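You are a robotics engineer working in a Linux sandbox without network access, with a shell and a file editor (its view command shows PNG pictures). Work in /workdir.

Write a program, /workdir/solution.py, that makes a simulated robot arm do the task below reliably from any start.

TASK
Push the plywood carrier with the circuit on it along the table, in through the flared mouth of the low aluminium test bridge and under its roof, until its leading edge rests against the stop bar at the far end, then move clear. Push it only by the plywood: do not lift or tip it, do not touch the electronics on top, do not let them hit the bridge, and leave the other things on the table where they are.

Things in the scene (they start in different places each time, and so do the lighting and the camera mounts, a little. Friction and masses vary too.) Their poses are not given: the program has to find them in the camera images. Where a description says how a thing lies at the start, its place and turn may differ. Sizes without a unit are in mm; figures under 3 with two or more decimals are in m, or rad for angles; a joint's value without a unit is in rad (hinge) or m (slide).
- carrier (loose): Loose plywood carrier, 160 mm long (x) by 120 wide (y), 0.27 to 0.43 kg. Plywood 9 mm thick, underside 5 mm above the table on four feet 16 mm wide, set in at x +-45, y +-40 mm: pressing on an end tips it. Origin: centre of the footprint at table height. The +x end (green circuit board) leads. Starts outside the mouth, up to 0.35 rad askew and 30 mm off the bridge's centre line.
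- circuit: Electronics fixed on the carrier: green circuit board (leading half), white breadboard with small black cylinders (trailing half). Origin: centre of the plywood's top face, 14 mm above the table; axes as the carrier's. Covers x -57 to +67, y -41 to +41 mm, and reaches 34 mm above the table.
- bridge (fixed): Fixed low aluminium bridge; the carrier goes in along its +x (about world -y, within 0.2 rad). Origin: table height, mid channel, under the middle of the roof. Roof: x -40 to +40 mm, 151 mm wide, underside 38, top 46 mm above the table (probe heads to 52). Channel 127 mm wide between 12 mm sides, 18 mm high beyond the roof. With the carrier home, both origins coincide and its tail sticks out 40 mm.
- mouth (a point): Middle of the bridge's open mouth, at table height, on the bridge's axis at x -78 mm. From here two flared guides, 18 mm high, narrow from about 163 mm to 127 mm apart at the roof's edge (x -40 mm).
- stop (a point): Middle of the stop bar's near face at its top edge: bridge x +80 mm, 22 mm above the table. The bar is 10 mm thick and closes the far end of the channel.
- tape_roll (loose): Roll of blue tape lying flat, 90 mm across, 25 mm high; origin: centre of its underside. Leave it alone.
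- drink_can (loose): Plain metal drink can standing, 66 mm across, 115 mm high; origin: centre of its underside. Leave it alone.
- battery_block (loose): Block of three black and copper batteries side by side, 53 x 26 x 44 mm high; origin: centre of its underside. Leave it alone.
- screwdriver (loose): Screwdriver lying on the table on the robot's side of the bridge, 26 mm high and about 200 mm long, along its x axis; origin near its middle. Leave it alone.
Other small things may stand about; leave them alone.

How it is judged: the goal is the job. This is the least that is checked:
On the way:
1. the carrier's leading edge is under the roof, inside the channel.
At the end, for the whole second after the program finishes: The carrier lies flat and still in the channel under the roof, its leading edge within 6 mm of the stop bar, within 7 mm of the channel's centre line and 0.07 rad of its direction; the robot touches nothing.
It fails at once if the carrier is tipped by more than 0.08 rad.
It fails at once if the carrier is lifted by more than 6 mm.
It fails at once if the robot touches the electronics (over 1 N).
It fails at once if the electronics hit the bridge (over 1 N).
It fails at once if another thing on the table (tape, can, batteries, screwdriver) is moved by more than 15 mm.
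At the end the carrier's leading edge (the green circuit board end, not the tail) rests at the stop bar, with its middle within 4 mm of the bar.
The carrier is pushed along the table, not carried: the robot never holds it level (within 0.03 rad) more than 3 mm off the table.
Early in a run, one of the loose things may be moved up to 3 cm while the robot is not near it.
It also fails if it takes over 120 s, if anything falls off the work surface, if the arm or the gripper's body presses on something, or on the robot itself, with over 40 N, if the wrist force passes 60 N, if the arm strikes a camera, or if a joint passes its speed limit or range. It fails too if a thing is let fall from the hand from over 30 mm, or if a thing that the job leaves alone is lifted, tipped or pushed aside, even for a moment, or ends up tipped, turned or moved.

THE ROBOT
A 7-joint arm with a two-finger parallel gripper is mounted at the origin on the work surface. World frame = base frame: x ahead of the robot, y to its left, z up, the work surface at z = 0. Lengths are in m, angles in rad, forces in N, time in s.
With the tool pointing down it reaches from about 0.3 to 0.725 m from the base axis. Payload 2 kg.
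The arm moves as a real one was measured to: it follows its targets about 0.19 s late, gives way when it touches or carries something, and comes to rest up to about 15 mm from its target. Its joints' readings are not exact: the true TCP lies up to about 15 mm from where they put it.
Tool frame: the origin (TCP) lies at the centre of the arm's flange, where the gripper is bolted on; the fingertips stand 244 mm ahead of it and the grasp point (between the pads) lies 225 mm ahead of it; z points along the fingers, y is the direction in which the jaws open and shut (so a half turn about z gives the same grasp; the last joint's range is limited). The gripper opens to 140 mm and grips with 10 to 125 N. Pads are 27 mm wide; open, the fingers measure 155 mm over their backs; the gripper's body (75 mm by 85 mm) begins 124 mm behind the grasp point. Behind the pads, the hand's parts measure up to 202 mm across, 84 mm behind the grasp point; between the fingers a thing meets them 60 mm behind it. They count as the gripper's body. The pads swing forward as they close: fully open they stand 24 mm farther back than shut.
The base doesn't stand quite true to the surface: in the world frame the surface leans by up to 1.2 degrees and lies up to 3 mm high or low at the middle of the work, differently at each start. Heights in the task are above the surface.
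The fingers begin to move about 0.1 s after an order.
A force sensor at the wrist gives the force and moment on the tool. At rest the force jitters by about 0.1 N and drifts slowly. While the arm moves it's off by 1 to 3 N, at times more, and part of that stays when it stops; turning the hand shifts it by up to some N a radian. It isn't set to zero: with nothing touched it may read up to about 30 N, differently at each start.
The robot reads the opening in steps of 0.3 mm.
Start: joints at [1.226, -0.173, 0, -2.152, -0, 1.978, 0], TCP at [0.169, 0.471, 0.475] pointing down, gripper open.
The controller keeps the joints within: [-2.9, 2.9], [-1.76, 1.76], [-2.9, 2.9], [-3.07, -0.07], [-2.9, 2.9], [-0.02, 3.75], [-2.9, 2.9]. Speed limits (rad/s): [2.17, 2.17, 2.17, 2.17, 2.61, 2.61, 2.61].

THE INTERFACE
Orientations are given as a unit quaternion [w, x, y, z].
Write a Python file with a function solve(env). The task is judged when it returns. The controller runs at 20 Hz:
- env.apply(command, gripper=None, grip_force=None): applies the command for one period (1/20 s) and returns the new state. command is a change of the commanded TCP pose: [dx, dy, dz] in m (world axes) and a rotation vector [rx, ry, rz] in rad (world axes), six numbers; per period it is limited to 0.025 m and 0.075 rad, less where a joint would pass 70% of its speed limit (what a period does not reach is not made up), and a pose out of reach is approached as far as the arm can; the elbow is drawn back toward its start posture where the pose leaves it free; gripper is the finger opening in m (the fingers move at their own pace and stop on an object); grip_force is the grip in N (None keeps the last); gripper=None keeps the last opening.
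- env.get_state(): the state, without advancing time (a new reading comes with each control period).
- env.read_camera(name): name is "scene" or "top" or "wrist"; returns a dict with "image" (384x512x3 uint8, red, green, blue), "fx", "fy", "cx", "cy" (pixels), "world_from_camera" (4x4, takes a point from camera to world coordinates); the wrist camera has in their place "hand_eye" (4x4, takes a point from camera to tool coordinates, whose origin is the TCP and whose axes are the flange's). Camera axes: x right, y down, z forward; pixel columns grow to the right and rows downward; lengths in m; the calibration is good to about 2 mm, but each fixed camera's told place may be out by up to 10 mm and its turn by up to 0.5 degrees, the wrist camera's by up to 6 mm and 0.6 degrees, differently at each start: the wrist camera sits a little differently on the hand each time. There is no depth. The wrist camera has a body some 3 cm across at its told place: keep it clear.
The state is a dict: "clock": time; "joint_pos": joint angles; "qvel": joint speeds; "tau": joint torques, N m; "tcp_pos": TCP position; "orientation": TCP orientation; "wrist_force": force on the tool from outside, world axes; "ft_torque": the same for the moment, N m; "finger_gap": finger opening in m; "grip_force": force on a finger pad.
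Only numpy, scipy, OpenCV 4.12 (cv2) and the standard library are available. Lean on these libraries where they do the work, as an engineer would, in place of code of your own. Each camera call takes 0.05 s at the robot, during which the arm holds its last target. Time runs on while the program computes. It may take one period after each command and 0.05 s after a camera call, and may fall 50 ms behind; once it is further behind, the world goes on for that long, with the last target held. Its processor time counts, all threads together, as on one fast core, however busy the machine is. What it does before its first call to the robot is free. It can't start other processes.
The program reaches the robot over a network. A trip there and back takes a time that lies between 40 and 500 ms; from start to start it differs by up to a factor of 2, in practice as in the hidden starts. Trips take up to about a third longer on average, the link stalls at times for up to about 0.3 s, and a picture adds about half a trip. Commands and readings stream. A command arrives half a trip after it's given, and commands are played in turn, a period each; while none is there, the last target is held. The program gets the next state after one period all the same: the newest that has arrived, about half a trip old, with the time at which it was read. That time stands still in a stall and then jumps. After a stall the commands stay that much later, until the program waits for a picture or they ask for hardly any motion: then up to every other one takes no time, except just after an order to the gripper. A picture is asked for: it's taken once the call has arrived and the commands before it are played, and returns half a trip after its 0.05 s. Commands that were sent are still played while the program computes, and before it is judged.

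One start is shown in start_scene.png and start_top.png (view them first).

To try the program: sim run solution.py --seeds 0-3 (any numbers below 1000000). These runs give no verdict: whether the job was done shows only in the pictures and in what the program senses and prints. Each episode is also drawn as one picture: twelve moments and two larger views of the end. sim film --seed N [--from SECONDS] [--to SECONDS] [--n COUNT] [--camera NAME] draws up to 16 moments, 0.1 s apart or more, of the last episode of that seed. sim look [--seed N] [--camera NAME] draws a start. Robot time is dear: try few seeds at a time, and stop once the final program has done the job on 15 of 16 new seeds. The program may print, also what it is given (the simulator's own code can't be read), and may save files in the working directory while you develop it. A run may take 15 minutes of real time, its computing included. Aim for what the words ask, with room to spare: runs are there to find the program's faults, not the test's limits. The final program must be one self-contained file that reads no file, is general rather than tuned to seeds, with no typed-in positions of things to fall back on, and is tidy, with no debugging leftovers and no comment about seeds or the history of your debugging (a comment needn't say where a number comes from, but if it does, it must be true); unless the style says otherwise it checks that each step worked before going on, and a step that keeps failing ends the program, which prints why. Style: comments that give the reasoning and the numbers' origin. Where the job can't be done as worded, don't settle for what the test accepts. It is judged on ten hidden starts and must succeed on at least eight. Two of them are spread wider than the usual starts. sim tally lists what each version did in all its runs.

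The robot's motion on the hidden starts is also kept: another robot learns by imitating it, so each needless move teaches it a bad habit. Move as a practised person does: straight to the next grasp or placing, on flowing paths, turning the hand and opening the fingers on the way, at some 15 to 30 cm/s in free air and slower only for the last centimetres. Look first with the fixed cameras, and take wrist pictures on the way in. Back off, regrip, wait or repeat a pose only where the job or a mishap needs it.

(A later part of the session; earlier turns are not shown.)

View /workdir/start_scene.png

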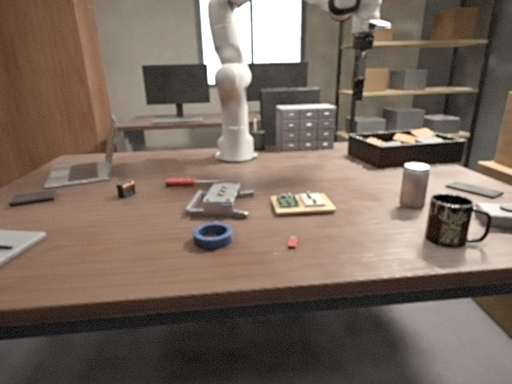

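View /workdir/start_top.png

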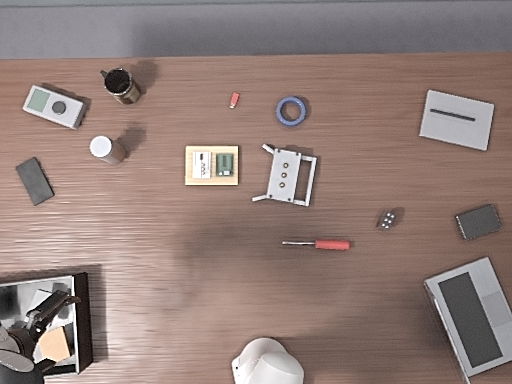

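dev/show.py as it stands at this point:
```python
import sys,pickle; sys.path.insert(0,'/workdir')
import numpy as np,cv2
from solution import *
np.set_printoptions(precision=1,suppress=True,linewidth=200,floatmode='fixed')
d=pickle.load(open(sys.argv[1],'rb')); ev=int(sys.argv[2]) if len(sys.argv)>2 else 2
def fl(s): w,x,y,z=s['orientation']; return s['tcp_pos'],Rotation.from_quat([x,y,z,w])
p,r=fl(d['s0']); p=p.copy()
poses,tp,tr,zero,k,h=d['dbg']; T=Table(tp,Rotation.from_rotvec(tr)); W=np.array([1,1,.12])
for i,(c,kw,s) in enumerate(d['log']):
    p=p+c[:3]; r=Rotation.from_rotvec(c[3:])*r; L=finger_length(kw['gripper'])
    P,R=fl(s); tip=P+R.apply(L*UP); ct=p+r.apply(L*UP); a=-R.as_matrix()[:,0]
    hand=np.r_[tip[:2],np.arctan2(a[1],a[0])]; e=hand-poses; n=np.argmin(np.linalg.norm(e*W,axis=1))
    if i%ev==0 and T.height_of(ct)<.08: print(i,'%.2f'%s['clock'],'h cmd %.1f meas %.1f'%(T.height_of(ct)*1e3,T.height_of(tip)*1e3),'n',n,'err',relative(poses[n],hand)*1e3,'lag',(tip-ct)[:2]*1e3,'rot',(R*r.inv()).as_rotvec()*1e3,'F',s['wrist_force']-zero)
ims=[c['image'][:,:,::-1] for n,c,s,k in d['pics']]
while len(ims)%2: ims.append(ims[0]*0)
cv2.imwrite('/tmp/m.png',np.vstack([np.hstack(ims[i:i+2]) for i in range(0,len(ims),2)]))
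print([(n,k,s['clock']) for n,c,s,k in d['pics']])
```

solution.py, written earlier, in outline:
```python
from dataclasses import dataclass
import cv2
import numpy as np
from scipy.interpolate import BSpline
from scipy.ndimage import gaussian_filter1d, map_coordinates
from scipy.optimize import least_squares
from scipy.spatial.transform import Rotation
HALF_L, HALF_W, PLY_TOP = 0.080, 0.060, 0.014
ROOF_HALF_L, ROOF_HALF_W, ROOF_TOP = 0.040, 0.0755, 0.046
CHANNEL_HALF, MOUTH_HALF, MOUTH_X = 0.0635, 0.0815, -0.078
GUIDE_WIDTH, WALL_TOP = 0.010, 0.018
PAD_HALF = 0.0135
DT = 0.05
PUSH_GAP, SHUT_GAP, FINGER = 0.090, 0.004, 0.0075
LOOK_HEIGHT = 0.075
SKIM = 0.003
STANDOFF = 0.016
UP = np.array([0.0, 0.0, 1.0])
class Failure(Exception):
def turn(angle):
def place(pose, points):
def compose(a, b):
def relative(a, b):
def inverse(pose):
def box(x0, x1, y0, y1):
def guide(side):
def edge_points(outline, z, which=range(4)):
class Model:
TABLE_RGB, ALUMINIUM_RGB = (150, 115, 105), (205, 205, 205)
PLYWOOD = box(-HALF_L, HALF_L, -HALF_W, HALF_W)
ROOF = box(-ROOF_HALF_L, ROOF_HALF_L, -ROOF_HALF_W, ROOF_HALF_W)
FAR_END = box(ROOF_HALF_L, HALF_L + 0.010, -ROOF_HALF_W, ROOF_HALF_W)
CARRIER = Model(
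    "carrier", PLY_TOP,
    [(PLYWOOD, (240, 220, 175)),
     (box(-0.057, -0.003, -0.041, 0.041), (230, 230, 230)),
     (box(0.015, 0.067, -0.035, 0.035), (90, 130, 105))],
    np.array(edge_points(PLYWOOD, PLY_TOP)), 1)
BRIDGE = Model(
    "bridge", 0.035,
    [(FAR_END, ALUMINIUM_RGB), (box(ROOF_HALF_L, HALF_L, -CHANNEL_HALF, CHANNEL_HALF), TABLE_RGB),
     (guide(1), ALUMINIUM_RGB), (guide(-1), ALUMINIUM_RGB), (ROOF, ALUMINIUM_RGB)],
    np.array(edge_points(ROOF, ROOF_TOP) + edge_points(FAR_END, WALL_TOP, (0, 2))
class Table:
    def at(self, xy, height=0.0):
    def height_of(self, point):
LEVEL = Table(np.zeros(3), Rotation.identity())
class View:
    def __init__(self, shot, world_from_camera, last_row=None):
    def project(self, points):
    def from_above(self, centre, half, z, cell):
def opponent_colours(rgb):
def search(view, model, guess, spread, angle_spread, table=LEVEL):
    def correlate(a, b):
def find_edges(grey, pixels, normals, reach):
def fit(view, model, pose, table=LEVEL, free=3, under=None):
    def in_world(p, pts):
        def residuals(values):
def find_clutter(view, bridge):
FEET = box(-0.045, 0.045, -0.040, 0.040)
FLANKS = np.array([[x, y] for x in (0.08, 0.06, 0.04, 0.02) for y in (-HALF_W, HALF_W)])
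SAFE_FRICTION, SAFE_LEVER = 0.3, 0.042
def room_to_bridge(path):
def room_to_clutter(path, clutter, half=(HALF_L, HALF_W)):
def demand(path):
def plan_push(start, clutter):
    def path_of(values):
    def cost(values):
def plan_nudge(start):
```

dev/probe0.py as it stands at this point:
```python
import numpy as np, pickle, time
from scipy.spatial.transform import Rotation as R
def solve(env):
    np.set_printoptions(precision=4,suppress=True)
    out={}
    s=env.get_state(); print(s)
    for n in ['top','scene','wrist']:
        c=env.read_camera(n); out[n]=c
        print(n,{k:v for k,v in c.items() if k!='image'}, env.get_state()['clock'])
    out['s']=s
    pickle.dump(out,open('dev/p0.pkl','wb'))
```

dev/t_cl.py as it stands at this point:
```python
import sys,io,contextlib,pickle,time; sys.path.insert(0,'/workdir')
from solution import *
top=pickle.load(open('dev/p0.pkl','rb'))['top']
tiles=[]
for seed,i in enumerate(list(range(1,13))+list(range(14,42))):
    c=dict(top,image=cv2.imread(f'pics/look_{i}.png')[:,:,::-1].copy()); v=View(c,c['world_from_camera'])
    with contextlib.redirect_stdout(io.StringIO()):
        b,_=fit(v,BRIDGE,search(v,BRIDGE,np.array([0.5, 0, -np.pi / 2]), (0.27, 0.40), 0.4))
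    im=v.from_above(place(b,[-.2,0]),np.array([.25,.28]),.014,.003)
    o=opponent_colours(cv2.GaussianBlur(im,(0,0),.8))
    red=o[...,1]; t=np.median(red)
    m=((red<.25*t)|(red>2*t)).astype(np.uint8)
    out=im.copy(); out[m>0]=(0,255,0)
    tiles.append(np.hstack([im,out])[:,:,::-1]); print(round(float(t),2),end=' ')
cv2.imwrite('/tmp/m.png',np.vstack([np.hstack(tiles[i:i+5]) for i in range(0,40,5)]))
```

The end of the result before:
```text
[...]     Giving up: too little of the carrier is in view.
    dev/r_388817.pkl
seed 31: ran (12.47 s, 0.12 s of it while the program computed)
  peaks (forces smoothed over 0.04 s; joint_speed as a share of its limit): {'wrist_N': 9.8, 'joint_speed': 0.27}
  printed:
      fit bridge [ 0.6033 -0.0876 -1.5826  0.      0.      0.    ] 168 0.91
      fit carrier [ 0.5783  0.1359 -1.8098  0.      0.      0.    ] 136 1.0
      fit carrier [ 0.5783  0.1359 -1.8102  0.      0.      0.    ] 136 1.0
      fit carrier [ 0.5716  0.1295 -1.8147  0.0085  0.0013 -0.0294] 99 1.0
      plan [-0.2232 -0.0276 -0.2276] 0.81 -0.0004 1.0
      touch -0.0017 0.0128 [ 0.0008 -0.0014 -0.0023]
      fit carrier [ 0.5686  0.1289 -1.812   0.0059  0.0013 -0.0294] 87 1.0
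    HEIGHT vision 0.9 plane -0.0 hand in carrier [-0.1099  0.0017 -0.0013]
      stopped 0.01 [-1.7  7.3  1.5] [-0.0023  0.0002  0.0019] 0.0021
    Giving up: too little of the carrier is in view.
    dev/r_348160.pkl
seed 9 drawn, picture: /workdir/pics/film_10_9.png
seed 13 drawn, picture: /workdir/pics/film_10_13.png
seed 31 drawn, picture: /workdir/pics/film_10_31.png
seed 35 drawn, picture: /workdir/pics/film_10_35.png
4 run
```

```bash
cd /workdir; cat > dev/t3.py <<'E'
import sys,pickle,io,contextlib; sys.path.insert(0,'/workdir')
from solution import *
import solution as S
np.set_printoptions(precision=4,suppress=True,linewidth=200)
class E:
    def __init__(s,p): s.p=p
    def get_state(s): return s.p[2]
    def read_camera(s,n): return s.p[1]
ims=[]
for f in sys.argv[1:]:
    d=pickle.load(open(f,'rb')); poses,tp,tr,zero,k,h=d['dbg']; T=Table(tp,Rotation.from_rotvec(tr))
    arm=Arm(E(d['pics'][4])); v=arm.look('wrist'); ims.append(v.image[:,:,::-1]); v.last_row+=8
    c=compose(arm.hand_pose(),inverse(AT_TAIL))
    for name,m in(('c',CARRIER),('b',BRIDGE)):
      try:
        p,t=fit(v,m,c,T,free=4,under=compose(c,np.array([.006,0,0])) if name=='c' else None)
        print(f,name,'vision %.1f plane %.1f'%(t.height_of(arm.tip())*1e3,T.height_of(arm.tip())*1e3),relative(p,arm.hand_pose()))
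      except Failure as e: print(e)
    F=np.array([s['wrist_force']-zero for c,k_,s in d['log']]); i=np.linalg.norm(F,axis=1).argmax(); print('peak',i,F[i],k)
cv2.imwrite('/tmp/m.png',np.vstack([np.hstack(ims[:2]),np.hstack(ims[2:4])]))
E
python3 dev/t3.py dev/r_387665.pkl dev/r_406847.pkl dev/r_388817.pkl dev/r_348160.pkl; cp /tmp/m.png /tmp/m2.png; python3 dev/show.py dev/r_388817.pkl 3
```

View /tmp/m2.png

```text
too little of the carrier is in view
  fit bridge [ 0.6482 -0.2241 -1.4597  0.005  -0.0215  0.0009] 151 0.77
dev/r_387665.pkl b vision 5.1 plane 2.0 [-0.0937  0.0014 -0.0024]
peak 87 [-4.0525 -0.3492  9.0912] 86
too little of the carrier is in view
  fit bridge [ 0.6579 -0.1713 -1.669   0.004  -0.0105 -0.0009] 153 0.84
dev/r_406847.pkl b vision 6.3 plane 2.7 [-0.0935  0.0054  0.0003]
peak 93 [-2.3462 -0.0495  7.8156] 90
too little of the carrier is in view
  fit bridge [ 0.5695 -0.1908 -1.3866 -0.0014  0.0046 -0.0096] 154 0.73
dev/r_388817.pkl b vision 9.7 plane 3.4 [-0.0886  0.0034 -0.0052]
peak 71 [-5.6869 -3.8464 15.2278] 68
too little of the carrier is in view
  fit bridge [ 0.5927 -0.0975 -1.5863  0.0044  0.0013 -0.0294] 151 0.78
dev/r_348160.pkl b vision 4.9 plane 2.2 [-0.0965  0.0067 -0.0017]
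peak 73 [-3.5742 -2.0071 13.3956] 76
39 2.35 h cmd 74.6 meas 147.7 n 0 err [-51.4 -20.3 -31.4] lag [-33.6  36.2] rot [ 11.0   5.0 -27.8] F [ 1.3 -1.8  1.2]
42 3.31 h cmd 68.2 meas 69.2 n 0 err [ -0.1 -10.5  -8.4] lag [-2.7 -5.0] rot [-19.7   7.0  -5.0] F [ 0.4 -0.2 -0.0]
45 3.32 h cmd 54.8 meas 69.2 n 0 err [ -0.1 -10.5  -8.4] lag [-6.7 -5.2] rot [-20.4   8.5  -5.5] F [ 0.5 -0.3  0.4]
48 3.61 h cmd 29.7 meas 69.2 n 0 err [ -0.0 -10.5  -8.4] lag [-8.7 -5.4] rot [-22.9  13.8  -7.6] F [ 0.6 -0.2  0.4]
51 3.76 h cmd 12.6 meas 69.3 n 0 err [ -0.5 -10.0  -8.4] lag [-8.7 -4.8] rot [-22.2  15.8  -8.5] F [ 0.3 -0.1  0.5]
54 3.90 h cmd 4.3 meas 66.5 n 0 err [-1.1 -6.3 -8.2] lag [-5.7 -2.5] rot [-13.1  10.6  -8.3] F [ 0.5 -0.5  0.7]
57 4.06 h cmd -1.6 meas 49.8 n 0 err [-0.8 -1.3 -6.9] lag [-1.2 -0.6] rot [-3.4  1.0 -6.9] F [1.0 0.6 1.1]
60 4.18 h cmd -7.6 meas 29.9 n 0 err [-0.1 -1.8 -5.1] lag [-1.3 -1.4] rot [-6.0  0.8 -5.1] F [-0.1 -0.6  0.2]
63 4.35 h cmd -10.7 meas 10.3 n 1 err [ 0.2 -3.5 -3.6] lag [-2.4 -3.0] rot [-14.3   5.8  -3.6] F [-0.9 -0.3 -0.2]
66 4.50 h cmd -12.9 meas 2.0 n 2 err [-0.3 -3.9 -3.4] lag [-2.7 -3.4] rot [-16.2   7.5  -3.5] F [ 0.0 -1.2 -0.1]
69 4.66 h cmd -15.2 meas 0.0 n 2 err [-0.3 -3.6 -3.4] lag [-2.4 -3.3] rot [-12.5   7.6  -3.4] F [-5.1 -2.5 11.3]
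72 5.30 h cmd -1.3 meas -0.2 n 1 err [ 0.4 -3.6 -5.8] lag [-5.6  2.2] rot [-4.9 10.5 -6.4] F [-5.5 -3.7 15.0]
75 5.46 h cmd 3.8 meas -0.2 n 1 err [ 0.4 -3.6 -5.8] lag [-9.7  9.3] rot [-4.8 10.5 -7.4] F [-5.5 -3.7 14.9]
78 5.59 h cmd 4.3 meas 0.0 n 2 err [-0.2 -3.5 -5.9] lag [-13.3  16.5] rot [ -4.2  10.3 -11.4] F [-5.2 -1.2  7.9]
81 5.76 h cmd 4.7 meas 0.7 n 6 err [-0.2 -2.7 -8.5] lag [-14.7  20.7] rot [ -2.8   8.6 -15.8] F [-0.1 -0.3  0.5]
84 5.91 h cmd 5.0 meas 2.0 n 15 err [ -0.1  -1.7 -10.6] lag [-13.7  20.2] rot [ -1.2   5.4 -16.3] F [ 0.5 -0.9 -0.4]
87 6.06 h cmd 5.1 meas 2.6 n 23 err [ -0.3  -1.4 -11.3] lag [-14.2  20.4] rot [ 0.0  3.9 -9.4] F [ 0.2  1.1 -1.5]
90 6.21 h cmd 5.1 meas 2.7 n 29 err [ -0.3  -2.0 -10.5] lag [-16.4  21.7] rot [ 1.0  3.7 -0.6] F [-0.1  0.8 -2.2]
93 6.36 h cmd 5.2 meas 3.4 n 36 err [  0.2  -2.2 -11.0] lag [-17.5  21.9] rot [2.2 1.7 7.3] F [-1.1  0.8 -0.7]
96 6.51 h cmd 5.1 meas 4.3 n 45 err [ -0.4  -2.1 -11.0] lag [-17.8  21.4] rot [ 3.1 -1.2 14.8] F [-0.3  1.8  0.1]
99 6.65 h cmd 4.8 meas 4.7 n 53 err [ -0.4  -1.9 -10.9] lag [-18.1  21.2] rot [ 3.2 -3.6 23.1] F [ 0.4  0.7 -2.3]
102 6.81 h cmd 4.6 meas 4.7 n 61 err [  0.3  -1.4 -11.9] lag [-18.0  20.8] rot [ 2.8 -6.1 32.1] F [-1.0  2.3 -0.9]
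105 6.95 h cmd 4.3 meas 4.7 n 69 err [ -0.1  -0.8 -11.5] lag [-18.7  22.0] rot [ 2.2 -8.6 44.9] F [-0.6  1.7 -0.7]
108 7.11 h cmd 4.1 meas 4.8 n 78 err [ -0.6  -0.3 -10.2] lag [-19.2  23.2] rot [  1.4 -11.6  59.4] F [-0.8  0.9  0.5]
111 7.26 h cmd 3.8 meas 4.8 n 87 err [-0.7  0.1 -6.0] lag [-20.0  24.8] rot [  0.2 -14.2  78.4] F [-1.0  1.5 -0.9]
114 7.41 h cmd 3.5 meas 4.7 n 96 err [ 0.5  0.0 -0.5] lag [-20.9  26.2] rot [ -1.8 -15.1 100.4] F [-0.8  1.4 -0.2]
117 7.56 h cmd 3.3 meas 4.6 n 107 err [ 1.0 -0.6 11.3] lag [-21.6  27.7] rot [ -4.2 -15.5 122.8] F [0.1 0.9 0.0]
120 7.70 h cmd 3.1 meas 4.5 n 119 err [ 1.0 -1.4 20.8] lag [-21.4  29.9] rot [ -6.5 -16.0 131.7] F [ 0.5  0.6 -0.3]
123 7.86 h cmd 2.8 meas 4.3 n 132 err [ 1.6 -1.6 22.8] lag [-19.1  31.7] rot [ -8.1 -16.2 115.3] F [-0.7  0.8 -0.3]
126 8.01 h cmd 2.7 meas 4.2 n 145 err [ 1.9 -1.5 22.4] lag [-15.9  34.2] rot [ -8.4 -16.2  85.9] F [-1.1  1.9  0.5]
129 8.16 h cmd 2.5 meas 4.1 n 159 err [ 1.2 -1.6 23.2] lag [-12.6  36.2] rot [ -8.4 -16.0  56.3] F [ 0.1  1.0 -0.1]
132 8.31 h cmd 2.3 meas 4.0 n 173 err [ 0.2 -1.2 17.8] lag [-10.1  37.6] rot [ -8.9 -15.9  33.8] F [-0.2  1.3 -0.9]
135 8.45 h cmd 2.2 meas 3.9 n 183 err [ 0.5 -1.3  1.8] lag [-10.0  41.1] rot [ -7.6 -14.0  12.1] F [-1.3  2.4  0.6]
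138 8.60 h cmd 2.0 meas 3.7 n 197 err [-0.3 -0.4 -9.7] lag [-8.9 41.7] rot [ -8.4 -15.4  -3.6] F [-0.1  1.7 -1.0]
141 8.75 h cmd 1.9 meas 3.6 n 211 err [ -0.3  -0.3 -14.0] lag [-8.5 41.3] rot [ -9.1 -15.2 -11.5] F [-0.3  1.2  1.2]
144 8.91 h cmd 1.8 meas 3.6 n 225 err [  0.2  -0.5 -14.1] lag [-8.4 40.2] rot [ -9.6 -14.7 -14.5] F [-1.0  0.5 -0.5]
147 9.04 h cmd 1.8 meas 3.5 n 237 err [  0.0  -0.7 -11.9] lag [-8.4 39.2] rot [-10.0 -14.3 -14.4] F [-0.7  1.5  0.9]
150 9.21 h cmd 1.7 meas 3.4 n 252 err [-0.2 -0.9 -8.3] lag [-7.4 32.5] rot [-10.5 -13.9 -11.8] F [-0.7  1.5  0.5]
153 9.35 h cmd 1.6 meas 3.3 n 264 err [ 0.1 -1.1 -5.8] lag [-6.5 26.2] rot [-10.8 -13.5  -9.5] F [-0.5  1.2  0.1]
156 9.51 h cmd 1.6 meas 3.3 n 275 err [ 0.4 -1.2 -4.2] lag [-5.4 19.7] rot [-10.5 -13.1  -7.8] F [-0.7  0.8  0.1]
159 9.66 h cmd 1.5 meas 3.2 n 282 err [ 0.3 -1.2 -3.9] lag [-5.0 17.1] rot [ -9.3 -12.0  -7.1] F [-0.8  1.5  0.8]
162 9.80 h cmd 1.5 meas 3.2 n 287 err [-0.3 -1.3 -4.1] lag [-4.9 15.9] rot [ -7.7 -11.2  -7.1] F [-1.1  1.8  1.2]
165 9.96 h cmd 1.5 meas 3.2 n 290 err [ 0.4 -1.3 -4.7] lag [-4.9 15.2] rot [ -5.7 -10.4  -7.6] F [-1.6  2.3  1.0]
168 10.09 h cmd 1.5 meas 3.2 n 293 err [ 0.3 -1.3 -5.5] lag [-4.9 15.2] rot [ -4.2 -10.0  -8.4] F [-1.4  2.2  1.3]
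171 10.23 h cmd 1.4 meas 3.2 n 296 err [-0.1 -1.3 -6.4] lag [-5.0 15.6] rot [-2.5 -9.6 -9.5] F [-1.4  2.1  1.8]
174 10.40 h cmd 1.4 meas 3.2 n 298 err [ 0.3 -1.3 -7.3] lag [-5.1 16.2] rot [ -0.5  -9.2 -10.7] F [-1.4  2.4  1.6]
177 10.56 h cmd 1.4 meas 3.2 n 299 err [-0.4 -1.4 -6.9] lag [-5.7 18.9] rot [  2.6  -7.2 -10.5] F [-2.1  4.1  1.4]
180 10.70 h cmd 1.3 meas 3.2 n 299 err [-0.3 -1.4 -6.6] lag [-6.3 21.8] rot [  5.1  -5.8 -10.3] F [-2.6  4.6  1.7]
183 10.83 h cmd 1.3 meas 3.2 n 299 err [-0.1 -1.6 -5.1] lag [-7.0 24.6] rot [ 7.5 -4.3 -8.8] F [-2.8  5.9  1.9]
[('top', 0, 0.2667), ('top', 42, 2.85), ('wrist', 42, 3.25), ('wrist', 70, 5.15), ('wrist', 186, 11.3667)]
```

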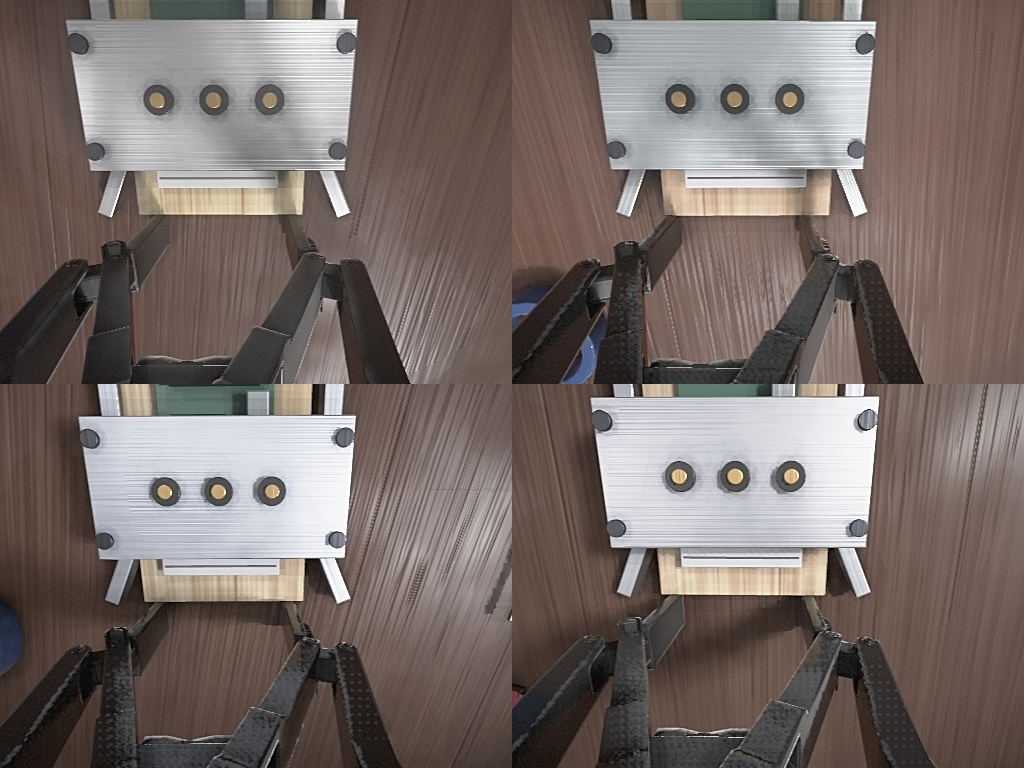

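```bash
cd /workdir; cat > dev/t4.py <<'E'
import sys,pickle,io,contextlib; sys.path.insert(0,'/workdir')
from solution import *
np.set_printoptions(precision=4,suppress=True,linewidth=200)
class E:
    def __init__(s,p): s.p=p
    def get_state(s): return s.p[2]
    def read_camera(s,n): return s.p[1]
for f in sys.argv[1:]:
    d=pickle.load(open(f,'rb')); poses,tp,tr,zero,k,h=d['dbg']; T=Table(tp,Rotation.from_rotvec(tr))
    k=d['pics'][1][3]
    for s in [d['log'][k-1][2],d['pics'][1][2],d['pics'][2][2],d['log'][k][2],d['log'][k+1][2]]:
        a=Arm(E((0,0,s))); print('  %.3f'%s['clock'],s['tcp_pos'],a.tip(),s['qvel'].round(3))
    arm=Arm(E(d['pics'][4])); v=arm.look('wrist'); v.last_row+=25
    c=compose(arm.hand_pose(),inverse(AT_TAIL))
    p,t=fit(v,CARRIER,c,T,free=4,under=compose(c,np.array([.006,0,0])))
    print(f,'vision %.1f plane %.1f'%(t.height_of(arm.tip())*1e3,T.height_of(arm.tip())*1e3),relative(p,arm.hand_pose()))
E
python3 dev/t4.py dev/r_387665.pkl dev/r_406847.pkl dev/r_388817.pkl dev/r_348160.pkl
```

```text
  2.925 [0.5691 0.1576 0.3739] [0.5693 0.1565 0.1382] [-0.416  0.601  0.06   0.377  0.253  0.166 -0.479]
  3.383 [0.6074 0.137  0.3089] [0.6047 0.1319 0.0732] [-0.054  0.097  0.078  0.042 -0.001  0.03  -0.001]
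  3.800 [0.6099 0.1393 0.3105] [0.6086 0.1347 0.0748] [-0.002 -0.    -0.002  0.001 -0.002  0.     0.001]
  3.833 [0.61   0.1392 0.3105] [0.6086 0.1346 0.0748] [-0.003  0.001 -0.001 -0.001 -0.001  0.    -0.001]
  3.900 [0.61   0.1392 0.3105] [0.6086 0.1346 0.0748] [-0.001 -0.    -0.    -0.002 -0.     0.003  0.   ]
  fit carrier [ 0.6508 -0.2239 -1.4633  0.0054 -0.0215  0.0009] 43 1.0
dev/r_387665.pkl vision 4.8 plane 2.0 [-0.0938 -0.0015  0.0011]
  3.242 [0.71   0.1852 0.3618] [0.7261 0.2056 0.1275] [-0.401  0.746  0.183  0.874  0.023 -0.141 -0.129]
  3.608 [0.746  0.1735 0.3073] [0.7584 0.1949 0.0729] [-0.055  0.184  0.073  0.163  0.    -0.001 -0.001]
  3.958 [0.7494 0.1773 0.3088] [0.764  0.2    0.0746] [ 0.001 -0.001 -0.001  0.024  0.001 -0.001 -0.   ]
  4.058 [0.7495 0.1774 0.3093] [0.7644 0.2002 0.0751] [-0.001 -0.     0.     0.004  0.     0.001  0.001]
  4.108 [0.7495 0.1774 0.3093] [0.7644 0.2002 0.0752] [-0.002  0.001 -0.001  0.002 -0.001 -0.001 -0.002]
  fit carrier [ 0.6544 -0.1708 -1.6677  0.0072 -0.0105 -0.0009] 43 1.0
dev/r_406847.pkl vision 3.0 plane 2.7 [-0.0934  0.0091 -0.001 ]
  2.442 [0.4188 0.1819 0.3743] [0.4192 0.1832 0.1386] [-0.275  0.428 -0.163 -0.074  0.06   0.498 -0.537]
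  2.850 [0.4392 0.1615 0.3147] [0.4382 0.1576 0.079 ] [-0.072  0.182  0.095 -0.001  0.064  0.114 -0.042]
  3.250 [0.4393 0.1629 0.3102] [0.4377 0.1583 0.0745] [-0.005  0.002  0.     0.     0.001 -0.    -0.004]
  3.308 [0.4394 0.1628 0.3102] [0.4377 0.1582 0.0745] [-0.004  0.    -0.001 -0.001 -0.    -0.    -0.003]
  3.317 [0.4394 0.1628 0.3102] [0.4377 0.1581 0.0745] [-0.004  0.001  0.002  0.001 -0.     0.    -0.003]
  fit carrier [ 0.5731 -0.1911 -1.3843 -0.0012  0.0046 -0.0096] 45 1.0
dev/r_388817.pkl vision 9.6 plane 3.4 [-0.0895  0.0001 -0.0075]
  2.642 [0.5769 0.2433 0.3594] [0.5775 0.2403 0.1236] [-0.323  0.546  0.089  0.303  0.134  0.207 -0.283]
  2.950 [0.5993 0.2371 0.3119] [0.5978 0.2317 0.0763] [-0.073  0.158  0.102  0.044  0.001  0.079 -0.002]
  3.242 [0.6011 0.2408 0.3096] [0.6002 0.2358 0.074 ] [-0.004  0.002  0.     0.031  0.002 -0.001  0.001]
  3.342 [0.6016 0.241  0.3105] [0.6012 0.2362 0.0749] [-0.002 -0.     0.002  0.014 -0.002 -0.001 -0.002]
  3.392 [0.6017 0.241  0.3107] [0.6014 0.2362 0.075 ] [-0.002 -0.     0.002  0.005 -0.001  0.    -0.001]
  fit carrier [ 0.5926 -0.0973 -1.5938  0.0051  0.0013 -0.0294] 43 1.0
dev/r_348160.pkl vision 4.2 plane 2.2 [-0.0964  0.0061  0.0058]
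```

```bash
cd /workdir; ls pics | grep -c look; for s in $(seq 40 79); do sim look --seed $s --camera top; done | awk '{print $2}' > dev/looks2.txt
cat > dev/t5.py <<'E'
import sys,io,contextlib,pickle,time; sys.path.insert(0,'/workdir')
from solution import *
np.set_printoptions(precision=0,suppress=True,linewidth=200)
top=pickle.load(open('dev/p0.pkl','rb'))['top']
files=[f'pics/look_{i}.png' for i in list(range(1,13))+list(range(14,42))]+open('dev/looks2.txt').read().split()
a=np.linspace(0,6.28,24,endpoint=False); CAN=Model('can',.115,[(.033*np.c_[np.cos(a),np.sin(a)],(215,215,215))],None,2)
rows=[]
for seed,f in enumerate(files):
    c=dict(top,image=cv2.imread(f)[:,:,::-1].copy()); v=View(c,c['world_from_camera'])
    with contextlib.redirect_stdout(io.StringIO()):
        b,_=fit(v,BRIDGE,search(v,BRIDGE,np.array([0.5, 0, -np.pi / 2]), (0.27, 0.40), 0.4))
        k,_=fit(v,CARRIER,search(v, CARRIER, compose(b, np.array([-0.24, 0, 0])), 0.14, 0.7))
        can=search(v,CAN,np.array([.58,.40,0]),(.08,.07),0); cl=find_clutter(v,b); r=relative(b,k); p=plan_push(r,cl)
    rel=relative(k,can)[:2]; gap=np.linalg.norm(np.maximum(abs(rel-[-.11,0])-[.02,.088],0))-.033
    rows.append((gap*1e3,seed,rel*1e3,b[:2]*1e3,r*1e3,round(np.linalg.norm(place(k,[-.11,0])),3),None if p is None else (round(abs(demand(p[:-1])).max(),2),round(room_to_clutter(p,cl).min(),3))))
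for r in sorted(rows,key=lambda r:r[0])[:8]: print(r)
print('reach',[(r[1],float(r[5])) for r in sorted(rows,key=lambda r:-r[5])[:6]])
print('none',[r for r in rows if r[6] is None]); rows=[r for r in rows if r[6]]
print('demand',[(r[1],float(r[6][0])) for r in sorted(rows,key=lambda r:-r[6][0])[:8]])
print('clutter',[(r[1],float(r[6][1])) for r in sorted(rows,key=lambda r:r[6][1])[:8]])
B=np.array([r[3] for r in rows]); R=np.array([r[4] for r in rows]); print(B.min(0),B.max(0),R.min(0),R.max(0))
E
OMP_NUM_THREADS=1 python3 dev/t5.py
```

```text
41
(np.float64(-8.468203631320444), 59, array([-155.,   29.]), array([645.,  40.]), array([-263.,  -20.,  333.]), np.float64(0.742), (np.float64(0.14), np.float64(1.0)))
(np.float64(2.3794469784562122), 79, array([-165.,  -52.]), array([567., -51.]), array([-264.,  -23.,  -86.]), np.float64(0.708), (np.float64(0.35), np.float64(1.0)))
(np.float64(14.839410970981875), 55, array([-178.,   64.]), array([520., -14.]), array([-231.,   14.,  320.]), np.float64(0.632), (np.float64(0.7), np.float64(1.0)))
(np.float64(17.884718281604066), 63, array([-181.,  -21.]), array([612.,  29.]), array([-259.,  -20., -145.]), np.float64(0.725), (np.float64(0.39), np.float64(1.0)))
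(np.float64(26.93060804793343), 62, array([-190.,  -45.]), array([588.,  -4.]), array([-218.,   27.,  259.]), np.float64(0.692), (np.float64(0.82), np.float64(1.0)))
(np.float64(30.104438681897648), 50, array([-161.,  143.]), array([543.,  -7.]), array([-256.,    9.,   42.]), np.float64(0.598), (np.float64(0.16), np.float64(1.0)))
(np.float64(30.98223307781786), 76, array([-194.,   69.]), array([671., -55.]), array([-266.,  -12.,  322.]), np.float64(0.67), (np.float64(0.22), np.float64(0.079)))
(np.float64(30.990814029349835), 42, array([-194.,   56.]), array([601., -43.]), array([-265.,   30.,  195.]), np.float64(0.681), (np.float64(0.55), np.float64(1.0)))
reach [(13, 0.787), (23, 0.743), (59, 0.742), (11, 0.727), (63, 0.725), (33, 0.721)]
none []
demand [(75, 0.84), (9, 0.82), (58, 0.82), (61, 0.82), (62, 0.82), (0, 0.8), (22, 0.8), (31, 0.8)]
clutter [(5, 0.038), (13, 0.047), (52, 0.052), (20, 0.056), (57, 0.056), (11, 0.061), (76, 0.079), (48, 0.08)]
[ 422. -254.] [671.  41.] [-266.  -31. -349.] [-198.   31.  347.]
```

```bash
cd /workdir; python3 - <<'E'
import cv2,numpy as np
f=open('dev/looks2.txt').read().split()
ims=[cv2.resize(cv2.imread(f[s-40])[70:230,60:320],None,fx=3,fy=3,interpolation=cv2.INTER_CUBIC) for s in (59,79,55,63)]
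cv2.imwrite('/tmp/m.png',np.vstack([np.hstack(ims[:2]),np.hstack(ims[2:])]))
E
sim look --seed 59 --camera scene
```

View /tmp/m.png

```text
picture: /workdir/pics/look_82.png
```

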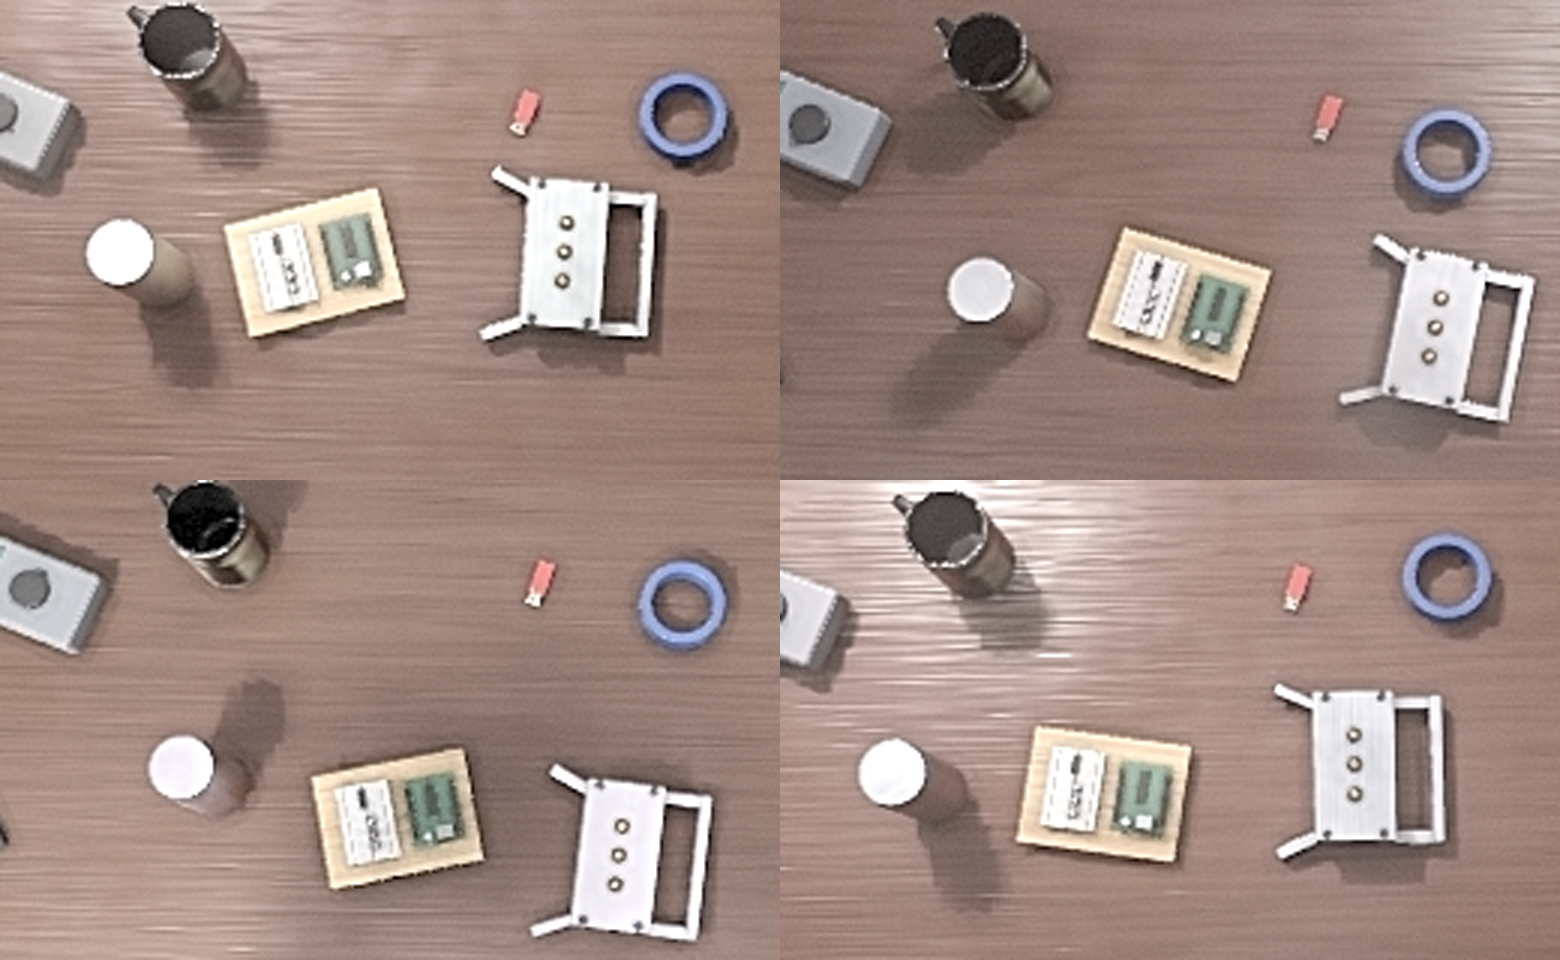

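```bash
cd /workdir; cat > dev/t6.py <<'E'
import sys,io,contextlib,pickle,time,glob; sys.path.insert(0,'/workdir')
from solution import *
np.set_printoptions(precision=3,suppress=True,linewidth=200)
top=pickle.load(open('dev/p0.pkl','rb'))['top']
files=[f'pics/look_{i}.png' for i in list(range(1,13))+list(range(14,42))]+open('dev/looks2.txt').read().split()
tiles=[]
for seed,f in enumerate(files):
    c=dict(top,image=cv2.imread(f)[:,:,::-1].copy()); v=View(c,c['world_from_camera'])
    with contextlib.redirect_stdout(io.StringIO()):
        b,_=fit(v,BRIDGE,search(v,BRIDGE,np.array([0.5, 0, -np.pi / 2]), (0.27, 0.40), 0.4))
        k,_=fit(v,CARRIER,search(v, CARRIER, compose(b, np.array([-0.24, 0, 0])), 0.14, 0.7))
    cell=.003; half=np.array([.2,.2]); centre=place(k,[-.2,0])
    col,seen=v.from_above(centre,half,.115,cell)
    g=col[...,0]-col[...,1]
    g=cv2.GaussianBlur(g,(0,0),.7)
    yy,xx=np.mgrid[:g.shape[0],:g.shape[1]]
    steps=[]
    for a in np.linspace(0,2*np.pi,16,endpoint=False):
        def sh(r): return cv2.warpAffine(g,np.float32([[1,0,-r/cell*np.cos(a)],[0,1,-r/cell*np.sin(a)]]),g.shape[::-1],borderMode=cv2.BORDER_REPLICATE)
        steps.append(sh(.028)-sh(.038))
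    sc=np.sort(steps,0)[:8].mean(0)
    _,s,_,p=cv2.minMaxLoc(sc); sc2=sc.copy(); cv2.circle(sc2,p,8,-9,-1)
    print(seed,'%.2f %.2f'%(s,sc2.max()),relative(k,np.r_[centre-half+cell*np.array(p),0])[:2],end=' | ' if seed%4<3 else '\n')
    im=cv2.cvtColor(np.uint8(np.clip((g-3.8)*130,0,255)),cv2.COLOR_GRAY2BGR); cv2.circle(im,p,13,(0,0,255),1); tiles.append(im)
cv2.imwrite('/tmp/m.png',np.vstack([np.hstack(tiles[i:i+10]) for i in range(0,80,10)]))
ims=[]
for f in glob.glob('dev/r_??????.pkl'):
    d=pickle.load(open(f,'rb')); a,b=[d['pics'][i][1]['image'].astype(float).mean(2) for i in(0,1)]
    ims.append(np.uint8(np.clip(np.dstack([a,b*1.5,b*1.5]),0,255)))
cv2.imwrite('/tmp/m2.png',np.vstack([np.hstack(ims[:2]),np.hstack(ims[2:4])]))
E
OMP_NUM_THREADS=1 python3 dev/t6.py
```

View /tmp/m.png

View /tmp/m2.png

```text
0 0.85 0.11 [-0.299 -0.027] | 1 0.21 0.10 [-0.161  0.196] | 2 0.52 0.08 [-0.281  0.008] | 3 0.62 0.04 [-0.318 -0.   ]
4 0.35 0.06 [-0.382 -0.081] | 5 0.35 0.08 [-0.356 -0.141] | 6 0.68 0.05 [-0.32   0.015] | 7 0.88 0.05 [-0.226  0.057]
8 0.97 0.08 [-0.31   0.114] | 9 0.07 0.04 [-0.048  0.006] | 10 0.71 0.06 [-0.234  0.102] | 11 0.50 0.09 [-0.267 -0.224]
12 0.95 0.14 [-0.195  0.069] | 13 0.09 0.06 [-0.027  0.004] | 14 0.07 0.02 [-0.029  0.017] | 15 0.83 0.13 [-0.219  0.064]
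16 0.04 0.03 [-0.359 -0.12 ] | 17 0.45 0.08 [-0.369 -0.041] | 18 0.73 0.08 [-0.334 -0.004] | 19 0.72 0.16 [-0.25  -0.037]
20 0.29 0.13 [-0.362  0.103] | 21 0.08 0.06 [-0.251  0.116] | 22 0.55 0.04 [-0.249  0.088] | 23 0.81 0.12 [-0.228 -0.133]
24 0.57 0.10 [-0.197  0.053] | 25 0.93 0.07 [-0.287  0.14 ] | 26 0.35 0.08 [-0.395  0.161] | 27 0.75 0.04 [-0.38   0.066]
28 0.68 0.07 [-0.318  0.15 ] | 29 0.23 0.06 [-0.319  0.16 ] | 30 0.06 0.05 [-0.032 -0.029] | 31 0.82 0.13 [-0.282 -0.034]
32 0.23 0.04 [-0.391  0.139] | 33 0.81 0.12 [-0.254 -0.041] | 34 0.49 0.07 [-0.325  0.212] | 35 0.08 0.05 [-0.038  0.017]
36 0.36 0.05 [-0.277  0.213] | 37 0.85 0.07 [-0.348 -0.056] | 38 0.09 0.03 [-0.039  0.019] | 39 0.97 0.09 [-0.355  0.039]
40 0.69 0.04 [-0.284 -0.08 ] | 41 0.03 0.03 [-0.026  0.019] | 42 0.93 0.13 [-0.197  0.056] | 43 0.08 0.05 [-0.04   0.019]
44 0.05 0.04 [-0.299  0.149] | 45 0.02 0.02 [-0.034  0.013] | 46 0.75 0.09 [-0.325  0.097] | 47 0.64 0.06 [-0.279  0.001]
48 0.60 0.06 [-0.364  0.044] | 49 0.52 0.10 [-0.161  0.17 ] | 50 0.83 0.19 [-0.171  0.148] | 51 0.63 0.05 [-0.364  0.095]
52 0.08 0.07 [-0.007 -0.037] | 53 0.08 0.07 [-0.037  0.016] | 54 0.42 0.08 [-0.401  0.038] | 55 0.63 0.04 [-0.179  0.07 ]
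56 0.73 0.08 [-0.252  0.043] | 57 0.06 0.05 [-0.043  0.01 ] | 58 0.61 0.07 [-0.338  0.002] | 59 0.71 0.07 [-0.156  0.03 ]
60 0.05 0.05 [-0.232  0.246] | 61 0.14 0.10 [-0.403 -0.125] | 62 0.72 0.18 [-0.196 -0.039] | 63 0.73 0.05 [-0.177 -0.02 ]
64 0.75 0.09 [-0.187  0.142] | 65 0.11 0.06 [-0.015 -0.023] | 66 0.85 0.13 [-0.261  0.064] | 67 0.48 0.05 [-0.376 -0.014]
68 0.04 0.03 [-0.037  0.02 ] | 69 0.77 0.07 [-0.275  0.037] | 70 0.69 0.12 [-0.267  0.01 ] | 71 0.50 0.05 [-0.266  0.006]
72 0.04 0.04 [-0.336  0.009] | 73 0.37 0.07 [-0.235  0.182] | 74 0.06 0.05 [-0.166  0.153] | 75 0.08 0.07 [-0.049  0.022]
76 0.86 0.14 [-0.195  0.074] | 77 0.77 0.05 [-0.329 -0.003] | 78 0.36 0.06 [-0.203  0.178] | 79 0.74 0.13 [-0.163 -0.053]
```

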